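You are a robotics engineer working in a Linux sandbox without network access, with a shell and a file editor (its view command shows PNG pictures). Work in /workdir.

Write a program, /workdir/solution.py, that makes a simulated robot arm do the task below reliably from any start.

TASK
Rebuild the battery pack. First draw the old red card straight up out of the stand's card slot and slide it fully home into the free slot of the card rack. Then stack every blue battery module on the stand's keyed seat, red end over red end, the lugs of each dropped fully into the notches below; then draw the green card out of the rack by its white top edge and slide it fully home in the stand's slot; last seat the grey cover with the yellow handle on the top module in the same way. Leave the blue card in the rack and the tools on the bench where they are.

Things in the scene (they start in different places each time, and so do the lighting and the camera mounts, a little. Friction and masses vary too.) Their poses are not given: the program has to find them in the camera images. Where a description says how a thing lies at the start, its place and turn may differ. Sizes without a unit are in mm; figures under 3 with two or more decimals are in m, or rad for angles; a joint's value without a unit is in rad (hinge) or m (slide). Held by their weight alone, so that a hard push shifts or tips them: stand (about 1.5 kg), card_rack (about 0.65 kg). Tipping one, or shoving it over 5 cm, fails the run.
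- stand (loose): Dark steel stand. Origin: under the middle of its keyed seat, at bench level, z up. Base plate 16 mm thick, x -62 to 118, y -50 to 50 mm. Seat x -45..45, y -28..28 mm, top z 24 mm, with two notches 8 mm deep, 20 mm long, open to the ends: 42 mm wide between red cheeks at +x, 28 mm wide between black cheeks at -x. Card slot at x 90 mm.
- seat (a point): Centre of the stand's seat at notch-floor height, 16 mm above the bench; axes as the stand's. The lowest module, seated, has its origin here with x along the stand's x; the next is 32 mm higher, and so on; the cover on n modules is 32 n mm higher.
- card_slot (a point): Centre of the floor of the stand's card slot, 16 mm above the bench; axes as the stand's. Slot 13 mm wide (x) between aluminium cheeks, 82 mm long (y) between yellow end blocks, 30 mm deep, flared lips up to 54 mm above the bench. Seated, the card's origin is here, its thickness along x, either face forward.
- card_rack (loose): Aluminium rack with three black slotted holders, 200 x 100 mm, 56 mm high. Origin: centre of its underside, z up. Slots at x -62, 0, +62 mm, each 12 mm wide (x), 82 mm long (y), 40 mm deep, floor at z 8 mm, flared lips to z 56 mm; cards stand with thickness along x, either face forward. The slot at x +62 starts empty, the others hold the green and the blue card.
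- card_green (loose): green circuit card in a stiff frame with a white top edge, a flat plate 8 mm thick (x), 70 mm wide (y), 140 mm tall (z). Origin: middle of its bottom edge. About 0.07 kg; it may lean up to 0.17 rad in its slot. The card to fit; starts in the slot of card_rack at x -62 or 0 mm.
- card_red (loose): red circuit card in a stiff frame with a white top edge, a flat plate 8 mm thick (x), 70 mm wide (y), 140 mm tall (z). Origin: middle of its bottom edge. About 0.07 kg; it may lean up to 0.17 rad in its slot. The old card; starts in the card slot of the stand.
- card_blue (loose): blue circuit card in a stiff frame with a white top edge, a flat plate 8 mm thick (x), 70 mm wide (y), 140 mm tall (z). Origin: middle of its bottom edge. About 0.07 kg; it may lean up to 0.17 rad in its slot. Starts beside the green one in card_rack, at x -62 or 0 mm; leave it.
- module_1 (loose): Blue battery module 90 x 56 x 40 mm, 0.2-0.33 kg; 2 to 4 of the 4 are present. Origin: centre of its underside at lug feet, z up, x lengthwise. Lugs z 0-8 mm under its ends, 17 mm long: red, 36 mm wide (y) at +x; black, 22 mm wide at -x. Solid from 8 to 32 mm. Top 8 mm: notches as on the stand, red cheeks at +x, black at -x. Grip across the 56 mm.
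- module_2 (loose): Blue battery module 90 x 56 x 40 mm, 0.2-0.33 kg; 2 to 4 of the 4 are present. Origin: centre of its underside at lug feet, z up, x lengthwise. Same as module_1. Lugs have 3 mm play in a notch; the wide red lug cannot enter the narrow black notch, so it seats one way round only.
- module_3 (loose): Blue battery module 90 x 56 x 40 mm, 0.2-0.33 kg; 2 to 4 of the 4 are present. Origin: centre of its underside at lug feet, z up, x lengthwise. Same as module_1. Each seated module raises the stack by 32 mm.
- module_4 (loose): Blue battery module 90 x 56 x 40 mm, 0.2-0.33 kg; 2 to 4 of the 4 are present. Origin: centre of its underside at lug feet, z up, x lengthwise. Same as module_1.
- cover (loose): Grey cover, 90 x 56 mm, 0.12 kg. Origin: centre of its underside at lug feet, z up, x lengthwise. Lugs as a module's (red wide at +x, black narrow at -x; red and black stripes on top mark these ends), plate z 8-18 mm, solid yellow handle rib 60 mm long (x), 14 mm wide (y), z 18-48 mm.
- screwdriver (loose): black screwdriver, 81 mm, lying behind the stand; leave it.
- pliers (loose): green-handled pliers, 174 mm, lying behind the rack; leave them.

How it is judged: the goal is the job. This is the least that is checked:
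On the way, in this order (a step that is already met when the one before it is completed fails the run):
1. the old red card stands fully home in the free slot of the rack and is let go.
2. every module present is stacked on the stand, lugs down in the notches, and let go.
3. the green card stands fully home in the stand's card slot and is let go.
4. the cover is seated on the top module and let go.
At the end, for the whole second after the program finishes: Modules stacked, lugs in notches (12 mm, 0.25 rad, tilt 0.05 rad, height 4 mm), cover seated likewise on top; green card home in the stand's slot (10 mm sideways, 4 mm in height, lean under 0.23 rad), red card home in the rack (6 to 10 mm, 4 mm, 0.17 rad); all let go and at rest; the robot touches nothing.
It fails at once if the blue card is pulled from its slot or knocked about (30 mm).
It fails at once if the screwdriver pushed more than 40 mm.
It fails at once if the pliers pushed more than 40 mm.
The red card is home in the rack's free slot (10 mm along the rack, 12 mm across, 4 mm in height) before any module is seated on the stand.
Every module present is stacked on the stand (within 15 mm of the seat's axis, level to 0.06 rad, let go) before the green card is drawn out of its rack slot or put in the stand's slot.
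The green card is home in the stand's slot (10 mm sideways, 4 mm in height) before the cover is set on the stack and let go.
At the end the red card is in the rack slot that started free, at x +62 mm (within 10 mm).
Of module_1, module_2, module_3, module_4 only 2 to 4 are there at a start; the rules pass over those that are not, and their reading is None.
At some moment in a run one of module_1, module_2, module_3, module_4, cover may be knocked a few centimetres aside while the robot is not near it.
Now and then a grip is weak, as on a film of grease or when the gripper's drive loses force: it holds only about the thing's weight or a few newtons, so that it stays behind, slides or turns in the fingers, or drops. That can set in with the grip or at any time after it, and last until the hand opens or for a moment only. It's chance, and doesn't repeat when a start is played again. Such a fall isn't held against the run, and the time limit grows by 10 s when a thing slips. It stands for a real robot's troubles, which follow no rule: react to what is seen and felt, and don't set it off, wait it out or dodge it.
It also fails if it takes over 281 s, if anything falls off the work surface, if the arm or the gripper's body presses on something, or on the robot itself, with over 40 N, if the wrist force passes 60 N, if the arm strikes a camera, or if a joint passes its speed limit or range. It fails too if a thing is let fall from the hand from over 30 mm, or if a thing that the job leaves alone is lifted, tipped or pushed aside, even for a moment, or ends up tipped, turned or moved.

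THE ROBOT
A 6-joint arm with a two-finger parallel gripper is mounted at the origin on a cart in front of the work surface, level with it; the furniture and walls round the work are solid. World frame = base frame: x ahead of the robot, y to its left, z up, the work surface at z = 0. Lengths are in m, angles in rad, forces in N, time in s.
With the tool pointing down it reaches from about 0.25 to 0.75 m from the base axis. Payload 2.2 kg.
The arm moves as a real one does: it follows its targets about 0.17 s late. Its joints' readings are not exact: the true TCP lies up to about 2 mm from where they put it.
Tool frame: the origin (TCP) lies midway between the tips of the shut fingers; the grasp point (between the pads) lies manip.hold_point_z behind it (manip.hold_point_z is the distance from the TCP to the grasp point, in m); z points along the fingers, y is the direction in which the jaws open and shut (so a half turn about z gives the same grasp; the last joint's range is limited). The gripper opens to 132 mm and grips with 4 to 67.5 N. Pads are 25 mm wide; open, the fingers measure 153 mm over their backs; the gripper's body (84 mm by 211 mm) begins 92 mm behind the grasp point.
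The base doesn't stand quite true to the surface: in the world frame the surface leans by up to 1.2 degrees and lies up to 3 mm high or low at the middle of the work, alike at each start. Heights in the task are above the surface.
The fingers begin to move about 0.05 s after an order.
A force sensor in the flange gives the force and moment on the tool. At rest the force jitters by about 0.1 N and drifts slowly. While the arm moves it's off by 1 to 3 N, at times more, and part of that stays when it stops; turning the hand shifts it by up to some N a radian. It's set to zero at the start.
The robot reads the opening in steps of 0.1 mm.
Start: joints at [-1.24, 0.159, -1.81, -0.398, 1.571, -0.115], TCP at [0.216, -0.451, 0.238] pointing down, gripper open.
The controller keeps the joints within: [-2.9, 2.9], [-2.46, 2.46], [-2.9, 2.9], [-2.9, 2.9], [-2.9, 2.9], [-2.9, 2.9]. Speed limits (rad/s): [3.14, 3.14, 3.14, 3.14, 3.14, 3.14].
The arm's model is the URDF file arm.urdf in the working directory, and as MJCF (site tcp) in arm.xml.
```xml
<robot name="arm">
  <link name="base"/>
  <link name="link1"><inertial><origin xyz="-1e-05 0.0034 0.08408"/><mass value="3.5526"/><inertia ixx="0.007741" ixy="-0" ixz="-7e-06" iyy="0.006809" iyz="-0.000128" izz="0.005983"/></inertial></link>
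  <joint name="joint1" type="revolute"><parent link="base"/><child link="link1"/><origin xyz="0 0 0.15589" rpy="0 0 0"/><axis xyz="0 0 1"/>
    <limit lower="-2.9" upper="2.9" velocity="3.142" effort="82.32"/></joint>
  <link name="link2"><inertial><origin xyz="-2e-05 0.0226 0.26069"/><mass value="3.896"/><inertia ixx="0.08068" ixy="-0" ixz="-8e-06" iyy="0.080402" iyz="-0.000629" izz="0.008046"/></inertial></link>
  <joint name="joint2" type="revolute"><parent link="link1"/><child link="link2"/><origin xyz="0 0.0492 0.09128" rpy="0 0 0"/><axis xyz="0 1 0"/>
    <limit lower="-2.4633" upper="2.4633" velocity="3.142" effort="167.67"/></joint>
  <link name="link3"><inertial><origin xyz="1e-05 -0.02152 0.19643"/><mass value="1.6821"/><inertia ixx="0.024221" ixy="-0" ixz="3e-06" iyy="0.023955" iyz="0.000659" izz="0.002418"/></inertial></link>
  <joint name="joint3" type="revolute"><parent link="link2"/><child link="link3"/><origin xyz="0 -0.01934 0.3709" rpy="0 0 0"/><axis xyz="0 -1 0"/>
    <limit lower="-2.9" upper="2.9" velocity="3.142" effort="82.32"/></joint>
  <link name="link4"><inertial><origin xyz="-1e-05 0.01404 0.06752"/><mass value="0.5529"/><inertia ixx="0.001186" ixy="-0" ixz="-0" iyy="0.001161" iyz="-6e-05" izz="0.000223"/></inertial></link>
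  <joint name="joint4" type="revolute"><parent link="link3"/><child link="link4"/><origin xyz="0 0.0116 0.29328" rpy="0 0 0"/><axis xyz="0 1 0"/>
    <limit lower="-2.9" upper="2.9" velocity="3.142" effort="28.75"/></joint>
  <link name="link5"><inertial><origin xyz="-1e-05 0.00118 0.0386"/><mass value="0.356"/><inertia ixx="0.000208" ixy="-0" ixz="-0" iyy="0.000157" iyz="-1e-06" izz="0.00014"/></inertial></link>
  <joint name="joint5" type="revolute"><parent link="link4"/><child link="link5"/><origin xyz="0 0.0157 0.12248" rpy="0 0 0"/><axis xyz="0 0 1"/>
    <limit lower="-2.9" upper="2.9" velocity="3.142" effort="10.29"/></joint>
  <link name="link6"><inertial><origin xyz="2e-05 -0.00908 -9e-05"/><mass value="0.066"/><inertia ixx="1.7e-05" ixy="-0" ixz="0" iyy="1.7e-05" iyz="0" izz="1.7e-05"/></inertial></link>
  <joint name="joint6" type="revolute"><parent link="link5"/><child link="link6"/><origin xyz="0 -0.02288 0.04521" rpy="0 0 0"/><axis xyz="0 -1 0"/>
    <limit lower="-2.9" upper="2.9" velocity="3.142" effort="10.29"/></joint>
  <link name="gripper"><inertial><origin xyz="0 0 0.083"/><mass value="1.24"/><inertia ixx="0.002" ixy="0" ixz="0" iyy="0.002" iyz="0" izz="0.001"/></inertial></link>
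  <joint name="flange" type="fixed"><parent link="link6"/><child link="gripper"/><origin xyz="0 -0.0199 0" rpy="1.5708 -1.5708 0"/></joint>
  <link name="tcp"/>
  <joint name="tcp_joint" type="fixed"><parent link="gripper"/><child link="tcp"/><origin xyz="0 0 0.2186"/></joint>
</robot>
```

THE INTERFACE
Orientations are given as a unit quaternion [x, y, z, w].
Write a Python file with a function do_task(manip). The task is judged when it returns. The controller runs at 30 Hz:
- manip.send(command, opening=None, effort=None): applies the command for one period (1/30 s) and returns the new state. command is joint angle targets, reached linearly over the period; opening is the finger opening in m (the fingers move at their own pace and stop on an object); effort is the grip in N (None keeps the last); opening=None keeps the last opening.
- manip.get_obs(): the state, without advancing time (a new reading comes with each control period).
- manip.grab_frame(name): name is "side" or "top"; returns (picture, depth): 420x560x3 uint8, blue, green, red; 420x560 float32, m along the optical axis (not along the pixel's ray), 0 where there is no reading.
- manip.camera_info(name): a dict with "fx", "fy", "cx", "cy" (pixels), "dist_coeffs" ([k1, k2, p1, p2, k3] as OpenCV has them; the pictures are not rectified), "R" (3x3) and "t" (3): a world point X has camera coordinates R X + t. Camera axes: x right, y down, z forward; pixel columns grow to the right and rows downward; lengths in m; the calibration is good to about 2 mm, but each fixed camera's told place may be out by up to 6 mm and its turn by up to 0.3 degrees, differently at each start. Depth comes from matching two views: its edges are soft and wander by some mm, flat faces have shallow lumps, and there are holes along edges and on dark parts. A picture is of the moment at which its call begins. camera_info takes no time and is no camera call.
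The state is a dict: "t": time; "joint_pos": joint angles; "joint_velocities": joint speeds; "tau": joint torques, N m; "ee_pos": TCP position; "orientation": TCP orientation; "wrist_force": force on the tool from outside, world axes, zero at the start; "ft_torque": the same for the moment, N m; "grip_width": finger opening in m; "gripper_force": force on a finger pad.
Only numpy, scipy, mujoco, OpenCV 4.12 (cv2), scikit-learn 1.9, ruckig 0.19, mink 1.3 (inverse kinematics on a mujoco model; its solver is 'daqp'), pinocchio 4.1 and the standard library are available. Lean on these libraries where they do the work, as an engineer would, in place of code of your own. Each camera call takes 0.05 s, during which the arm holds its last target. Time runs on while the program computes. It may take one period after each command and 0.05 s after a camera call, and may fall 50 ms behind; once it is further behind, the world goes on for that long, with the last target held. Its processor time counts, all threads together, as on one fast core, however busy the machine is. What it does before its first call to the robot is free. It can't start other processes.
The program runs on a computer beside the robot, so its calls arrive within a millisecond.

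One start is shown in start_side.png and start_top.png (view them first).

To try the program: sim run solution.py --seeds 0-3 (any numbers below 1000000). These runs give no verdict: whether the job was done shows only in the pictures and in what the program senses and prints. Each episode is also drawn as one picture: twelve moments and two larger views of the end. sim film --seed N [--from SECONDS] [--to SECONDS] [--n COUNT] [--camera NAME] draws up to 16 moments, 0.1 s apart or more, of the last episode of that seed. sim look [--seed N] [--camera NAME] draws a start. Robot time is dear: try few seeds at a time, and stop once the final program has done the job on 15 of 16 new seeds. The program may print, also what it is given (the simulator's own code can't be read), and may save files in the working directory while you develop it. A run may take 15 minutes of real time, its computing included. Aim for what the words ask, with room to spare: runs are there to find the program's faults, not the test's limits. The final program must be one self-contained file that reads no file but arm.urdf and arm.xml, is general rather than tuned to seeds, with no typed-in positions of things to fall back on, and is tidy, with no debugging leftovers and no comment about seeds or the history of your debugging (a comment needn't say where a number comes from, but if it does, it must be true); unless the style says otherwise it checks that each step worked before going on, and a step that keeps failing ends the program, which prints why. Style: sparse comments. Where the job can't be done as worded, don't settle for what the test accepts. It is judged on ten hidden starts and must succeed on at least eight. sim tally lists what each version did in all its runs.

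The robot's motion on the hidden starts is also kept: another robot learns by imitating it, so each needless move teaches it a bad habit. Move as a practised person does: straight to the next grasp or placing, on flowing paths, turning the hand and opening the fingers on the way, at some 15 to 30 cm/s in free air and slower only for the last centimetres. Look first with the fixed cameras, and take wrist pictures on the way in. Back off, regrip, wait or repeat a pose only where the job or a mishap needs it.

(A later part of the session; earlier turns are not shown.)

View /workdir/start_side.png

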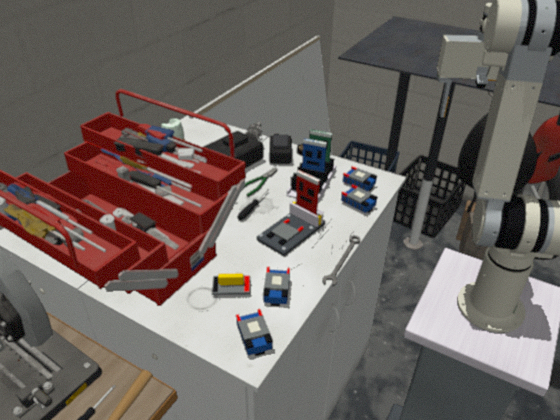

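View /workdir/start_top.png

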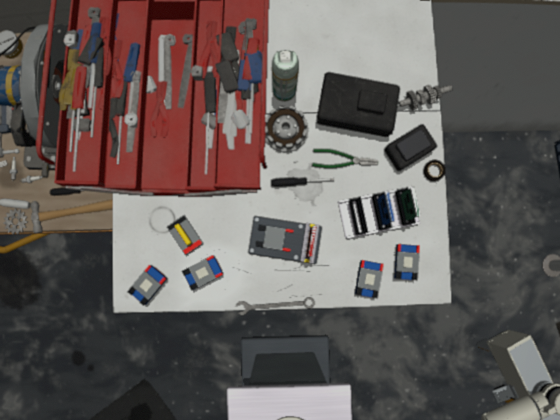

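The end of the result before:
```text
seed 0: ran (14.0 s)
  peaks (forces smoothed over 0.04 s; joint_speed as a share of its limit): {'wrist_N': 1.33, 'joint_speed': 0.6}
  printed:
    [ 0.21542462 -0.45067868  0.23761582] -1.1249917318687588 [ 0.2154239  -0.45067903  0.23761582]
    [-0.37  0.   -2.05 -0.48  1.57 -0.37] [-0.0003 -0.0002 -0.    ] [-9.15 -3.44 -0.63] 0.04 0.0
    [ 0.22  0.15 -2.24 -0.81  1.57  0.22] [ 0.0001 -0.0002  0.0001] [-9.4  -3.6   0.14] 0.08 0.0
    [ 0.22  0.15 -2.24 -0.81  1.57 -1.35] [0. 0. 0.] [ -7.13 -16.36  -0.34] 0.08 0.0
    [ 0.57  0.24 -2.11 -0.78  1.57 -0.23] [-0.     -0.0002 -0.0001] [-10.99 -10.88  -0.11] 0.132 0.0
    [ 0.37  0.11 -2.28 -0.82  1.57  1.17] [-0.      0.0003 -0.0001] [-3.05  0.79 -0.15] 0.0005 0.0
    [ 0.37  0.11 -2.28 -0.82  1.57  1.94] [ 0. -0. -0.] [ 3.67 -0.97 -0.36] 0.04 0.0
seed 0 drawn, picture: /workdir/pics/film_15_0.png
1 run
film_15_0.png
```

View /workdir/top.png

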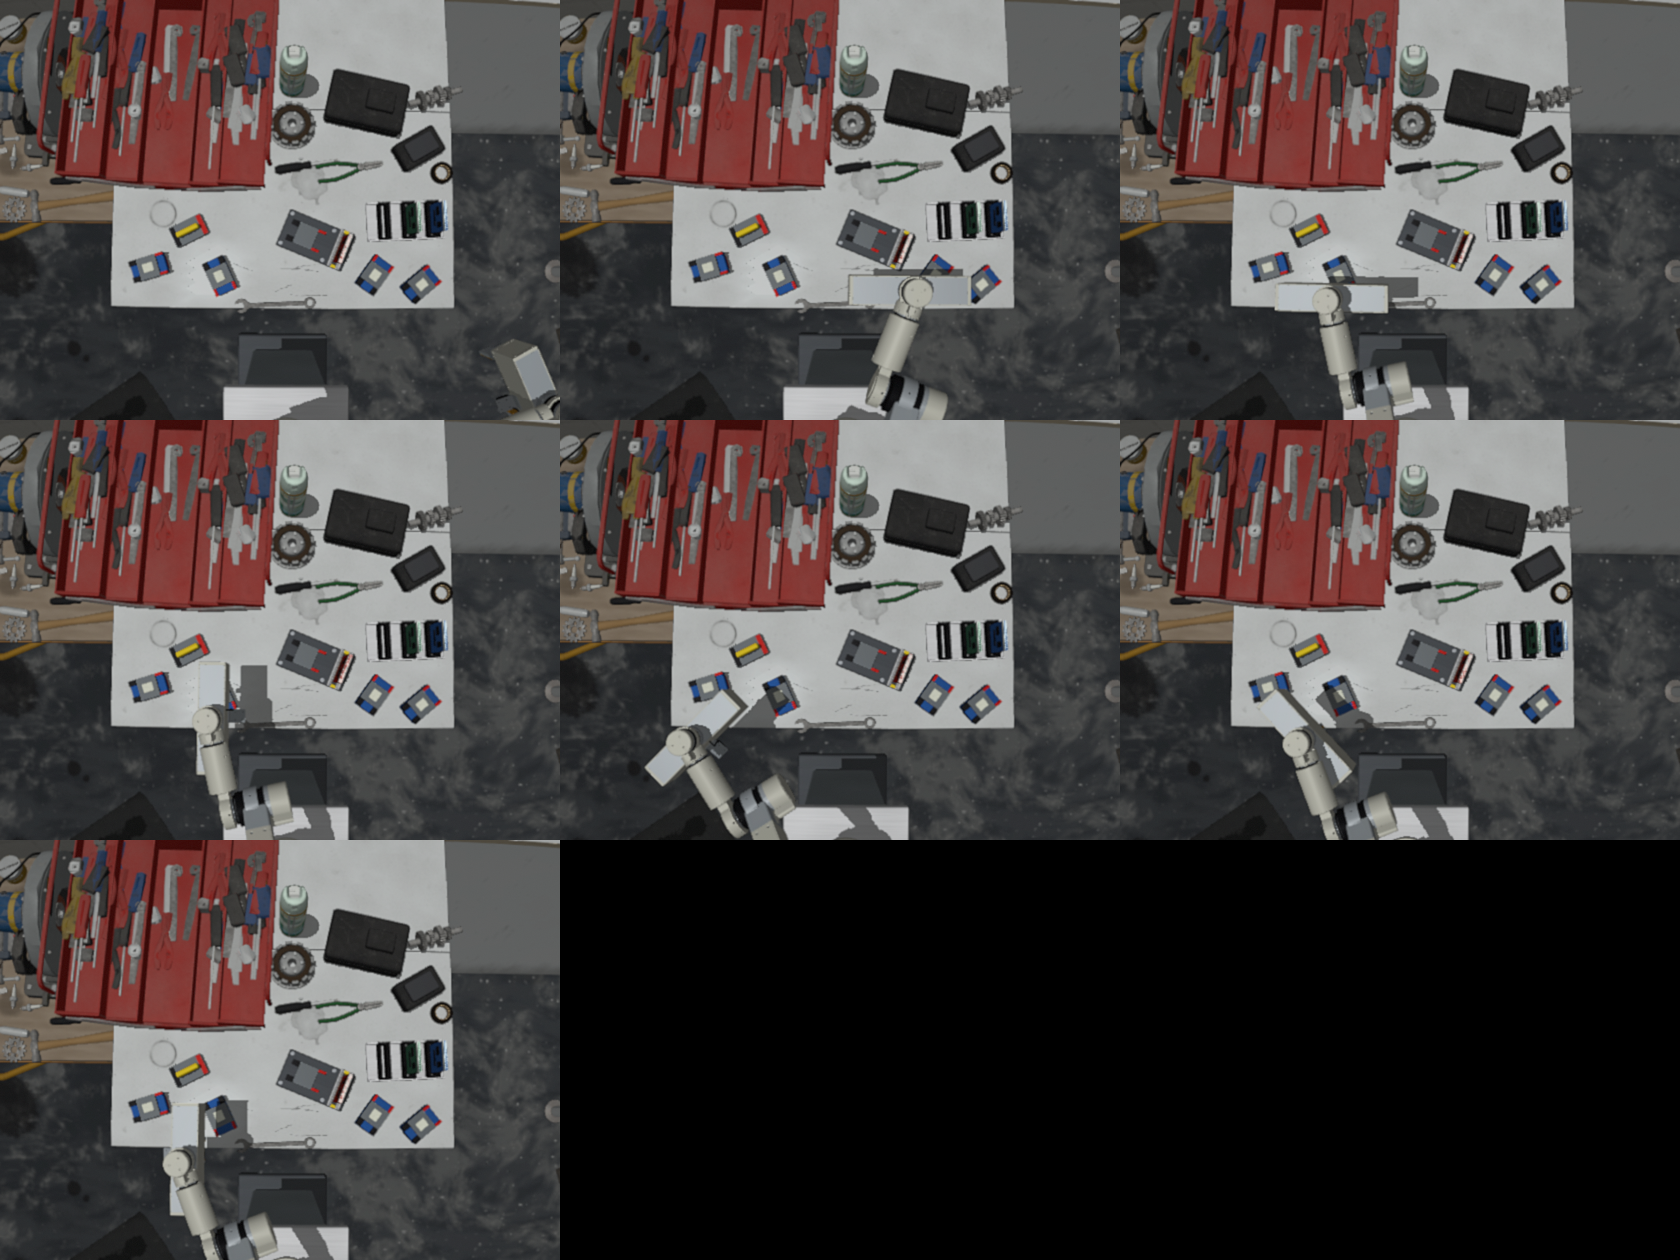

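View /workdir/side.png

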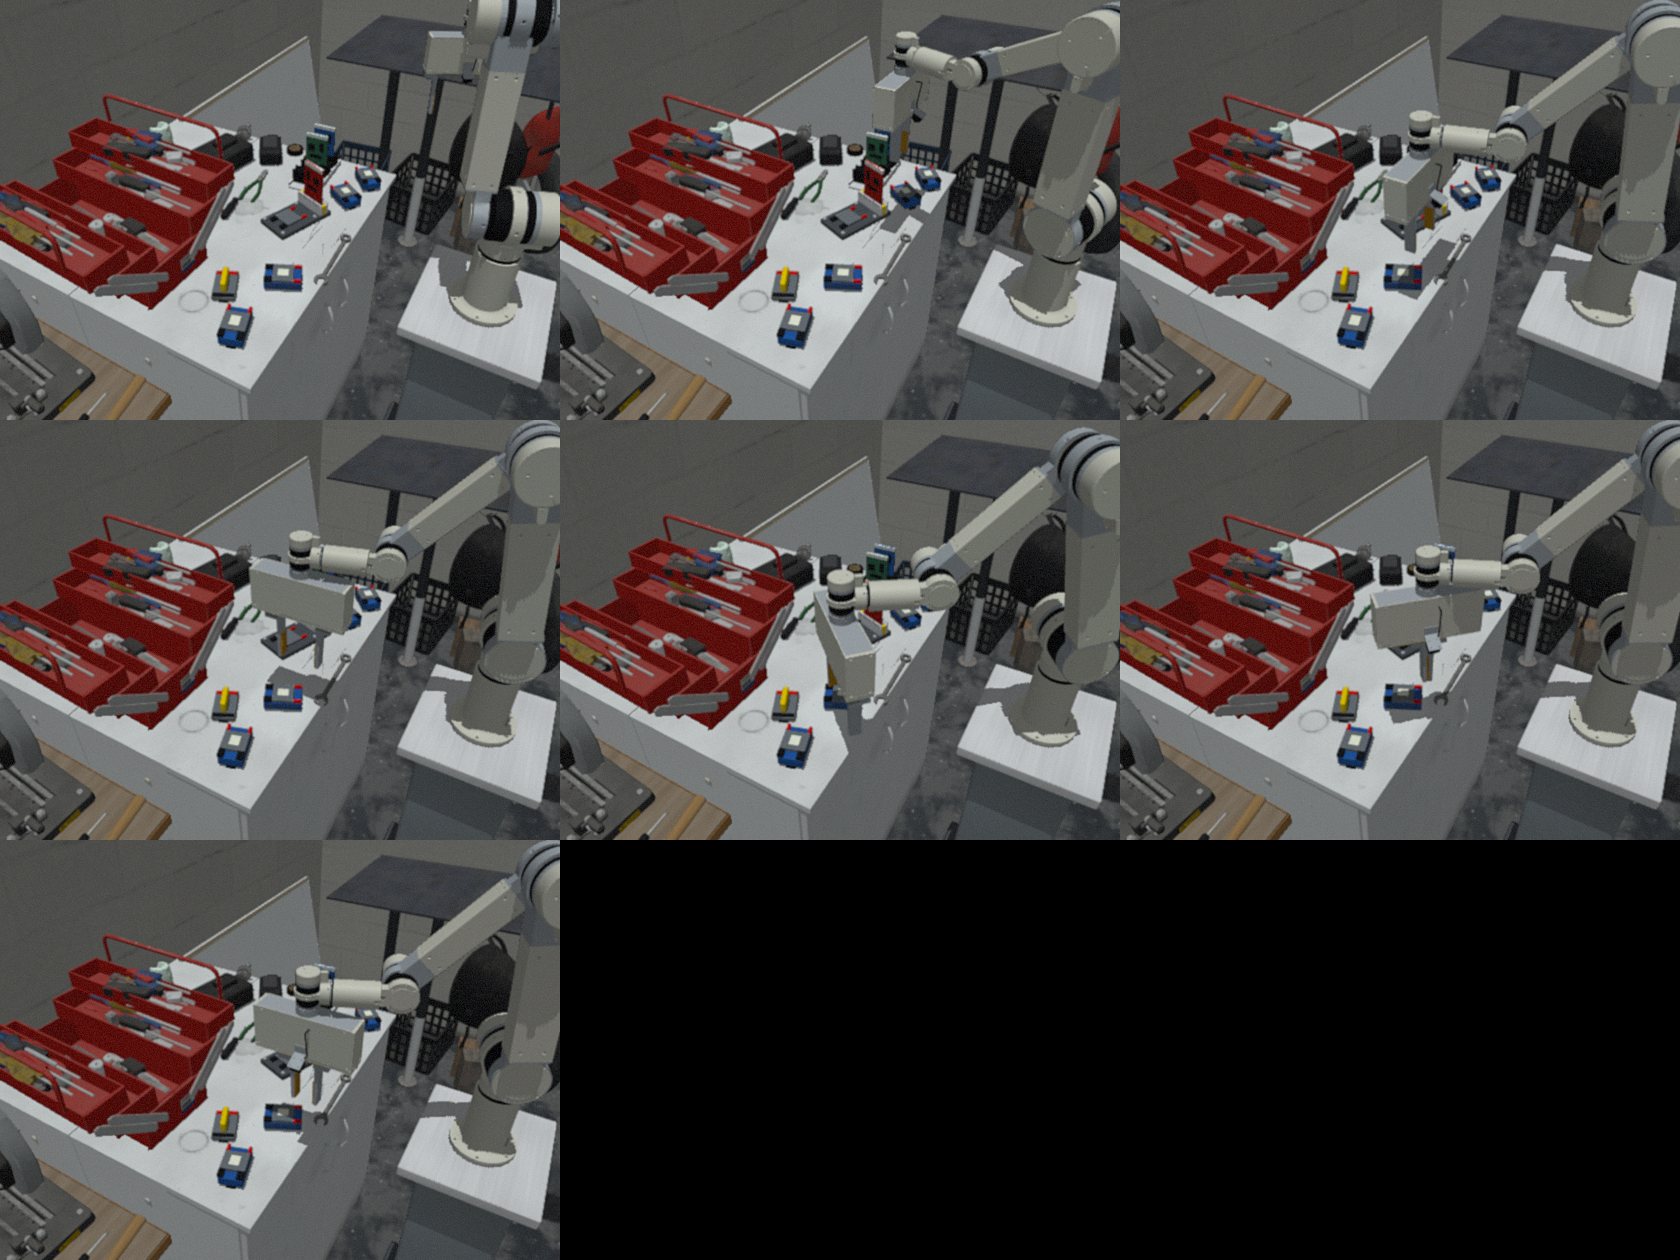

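```bash
cd /workdir; python - <<'E'
import pickle,cv2,numpy as np
from scipy.spatial.transform import Rotation as Rot
d=pickle.load(open('data/hand.pkl','rb'))
rows=[]
for n in('top','side'):
    I=d[n+'_info'];K=np.array([[I['fx'],0,I['cx']],[0,I['fy'],I['cy']],[0,0,1]])
    ims=[]
    for k in (1,2,3,4,5,6):
        s=d['shots'][k];R=Rot.from_quat(s['obs']['orientation']).as_matrix();p=s['obs']['ee_pos']
        pr=lambda X:cv2.projectPoints(np.array(X,float)@R.T+p,cv2.Rodrigues(I['R'])[0],I['t'],K,I['dist_coeffs'])[0][:,0]
        c=pr([[0,0,-.12]])[0].astype(int)
        im=cv2.copyMakeBorder(s[n][0],80,80,80,80,0)[c[1]:c[1]+160,c[0]:c[0]+160]
        im=cv2.resize(im,None,fx=4,fy=4,interpolation=cv2.INTER_CUBIC)
        for u in pr([[x,y,z] for x in(-.026,.026) for y in(-.1055,.1055) for z in(-.1035,-.2)]+[[0,0,0],[0,0,-.2186]]):
            cv2.circle(im,tuple(((u-c+80.5)*4).astype(int)),2,(0,0,255),-1)
        ims.append(im)
    cv2.imwrite(n+'.png',np.vstack([np.hstack(ims[:3]),np.hstack(ims[3:])]))
L=d['log'];qc=np.array([l[0] for l in L]);q=np.array([l[1]['joint_pos'] for l in L]);t=np.array([l[1]['t'] for l in L])
for lag in (3,4,4.5,5,5.5,6):
    i=np.arange(10,len(q));print(lag,[round(float(np.abs(np.interp(i-lag,np.arange(len(q)),qc[:,j])-q[i,j]).max()),4) for j in range(6)])
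np.set_printoptions(precision=3,suppress=True,linewidth=150)
R0=Rot.from_quat(d['shots'][0]['obs']['orientation']).as_matrix()
A=np.array([Rot.from_quat(l[1]['orientation']).as_matrix()-R0 for l in L]);F=np.array([l[1]['wrist_force'] for l in L])
b=np.linalg.lstsq(A.reshape(-1,3),F.ravel(),rcond=1e-2)[0];print(b)
for i in range(0,130,3):print(round(t[i],3),F[i]-A[i]@b,L[i][1]['ft_torque'],L[i][1]['grip_width'],L[i][1]['ee_pos']*1000)
E
```

View /workdir/top.png

View /workdir/side.png

View /workdir/pics/film_15_0.png

```text
3 [0.0805, 0.028, 0.0359, 0.0274, 0.0001, 0.1276]
4 [0.0432, 0.0163, 0.0197, 0.0143, 0.0001, 0.0662]
4.5 [0.0255, 0.0141, 0.0123, 0.0085, 0.0001, 0.0382]
5 [0.0119, 0.0126, 0.0095, 0.0081, 0.0001, 0.0207]
5.5 [0.0201, 0.0111, 0.0102, 0.009, 0.0001, 0.0423]
6 [0.0382, 0.0159, 0.018, 0.0157, 0.0001, 0.072]
[-7.428 -5.479  0.007]
0.133 [-0.205 -0.236  0.15 ] [ 0.004 -0.    -0.004] 0.132375 [ 215.425 -450.677  237.614]
0.233 [-0.055 -0.071 -0.106] [-0.007 -0.006  0.002] 0.11900000000000001 [ 215.424 -450.677  237.612]
0.333 [-1.233 -0.516 -0.653] [-0.048  0.08  -0.015] 0.0925 [ 215.467 -450.691  238.276]
0.433 [-1.114 -1.615  0.22 ] [-0.113  0.079 -0.003] 0.0645 [ 218.18  -447.173  239.359]
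0.533 [-1.121 -0.536 -1.182] [-0.087  0.086  0.002] 0.043750000000000004 [ 225.027 -434.417  237.679]
0.633 [-1.311 -0.474 -0.699] [-0.094  0.105  0.011] 0.0405 [ 236.943 -414.168  236.242]
0.733 [-1.45  -1.495 -0.466] [-0.073  0.11   0.011] 0.04 [ 253.718 -386.539  235.035]
0.833 [-2.109 -1.391  0.544] [-0.058  0.142  0.024] 0.04 [ 274.629 -351.82   233.418]
0.933 [-0.843 -0.937 -1.573] [-0.042  0.169  0.022] 0.04 [ 298.436 -312.096  231.564]
1.033 [-0.102  0.592  0.775] [-0.009  0.183  0.034] 0.04 [ 323.468 -270.006  229.6  ]
1.133 [ 0.481  1.032 -0.642] [0.019 0.204 0.049] 0.04 [ 347.937 -228.367  227.64 ]
1.233 [ 0.177  0.538 -1.317] [-0.007  0.215  0.049] 0.04 [ 370.096 -189.871  226.769]
1.333 [-0.567  0.988  0.007] [0.013 0.214 0.061] 0.04 [ 387.528 -156.292  225.518]
1.433 [ 0.409  0.25  -0.551] [0.015 0.259 0.07 ] 0.04 [ 399.857 -130.112  222.381]
1.533 [-0.486  1.128 -0.304] [-0.01   0.27   0.076] 0.04 [ 409.344 -113.278  221.634]
1.633 [0.342 0.404 0.3  ] [-0.046  0.27   0.073] 0.04 [ 414.703 -104.271  221.206]
1.733 [ 0.053  0.36  -0.594] [-0.089  0.289  0.07 ] 0.04 [ 417.574 -101.107  220.834]
1.833 [ 0.077 -0.099 -0.63 ] [-0.103  0.299  0.07 ] 0.04 [ 418.746 -100.363  220.409]
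1.933 [ 0.273  0.13  -0.361] [-0.118  0.294  0.084] 0.04 [ 419.255 -100.25   220.141]
2.033 [ 0.29   0.39  -0.498] [-0.099  0.297  0.082] 0.04 [ 419.547 -100.221  220.032]
2.233 [-0.193  0.516 -0.836] [-0.105  0.299  0.085] 0.04 [ 419.836 -100.105  219.977]
2.333 [ 0.03   0.649 -0.826] [-0.104  0.315  0.076] 0.053375 [ 419.911 -100.017  219.972]
2.433 [-0.492 -0.174 -0.734] [-0.131  0.332  0.072] 0.075125 [420.37  -99.354 220.159]
2.533 [-0.934 -1.036  0.991] [-0.181  0.292  0.079] 0.079375 [422.14  -96.526 220.792]
2.633 [ 0.269 -1.114  0.466] [-0.199  0.282  0.07 ] 0.079875 [421.632 -88.176 217.11 ]
2.733 [ 0.235 -0.722 -1.177] [-0.194  0.304  0.075] 0.08 [419.159 -73.428 210.058]
2.833 [ 0.331 -0.459  0.076] [-0.18   0.307  0.08 ] 0.08 [417.697 -53.49  203.584]
2.933 [ 0.643 -0.108 -0.151] [-0.145  0.281  0.074] 0.08 [416.004 -28.604 196.487]
3.033 [ 0.717 -0.878  1.18 ] [-0.125  0.303  0.065] 0.08 [414.309  -0.133 189.743]
3.133 [-0.232 -0.505 -0.175] [-0.136  0.309  0.082] 0.08 [412.116  30.128 180.685]
3.233 [ 0.437 -0.473 -0.847] [-0.08   0.304  0.076] 0.08 [409.616  60.043 171.068]
3.333 [ 0.262  0.092 -0.659] [-0.053  0.306  0.078] 0.08 [407.212  87.575 162.218]
3.433 [-0.421  0.533 -0.051] [-0.048  0.328  0.081] 0.08 [405.035 110.962 154.679]
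3.533 [ 0.423  1.094 -1.12 ] [-0.03   0.315  0.076] 0.08 [403.247 128.923 148.85 ]
3.633 [-0.41   0.022 -1.362] [-0.06   0.308  0.074] 0.08 [401.626 140.815 144.594]
3.733 [ 0.051  0.494 -0.825] [-0.06   0.31   0.086] 0.08 [400.536 146.978 141.908]
3.833 [-0.079 -0.457 -0.036] [-0.097  0.306  0.076] 0.08 [400.164 149.199 140.782]
3.933 [-0.34  -0.264 -0.531] [-0.105  0.309  0.079] 0.08 [400.138 149.726 140.445]
4.033 [-0.464 -0.07   0.159] [-0.108  0.319  0.084] 0.08 [400.153 149.8   140.302]
4.133 [-0.034 -0.565  0.321] [-0.112  0.311  0.075] 0.08 [400.138 149.819 140.2  ]
4.333 [-0.204 -0.135 -0.016] [-0.111  0.301  0.078] 0.08 [400.078 149.906 140.079]
4.433 [-0.252  0.059 -0.096] [-0.099  0.305  0.086] 0.08 [400.055 149.948 140.05 ]
4.533 [-0.173  0.032 -0.322] [-0.104  0.308  0.067] 0.08 [400.04  149.976 140.035]
4.633 [-0.202  0.092 -0.035] [-0.117  0.324  0.077] 0.08 [400.032 149.994 140.029]
```

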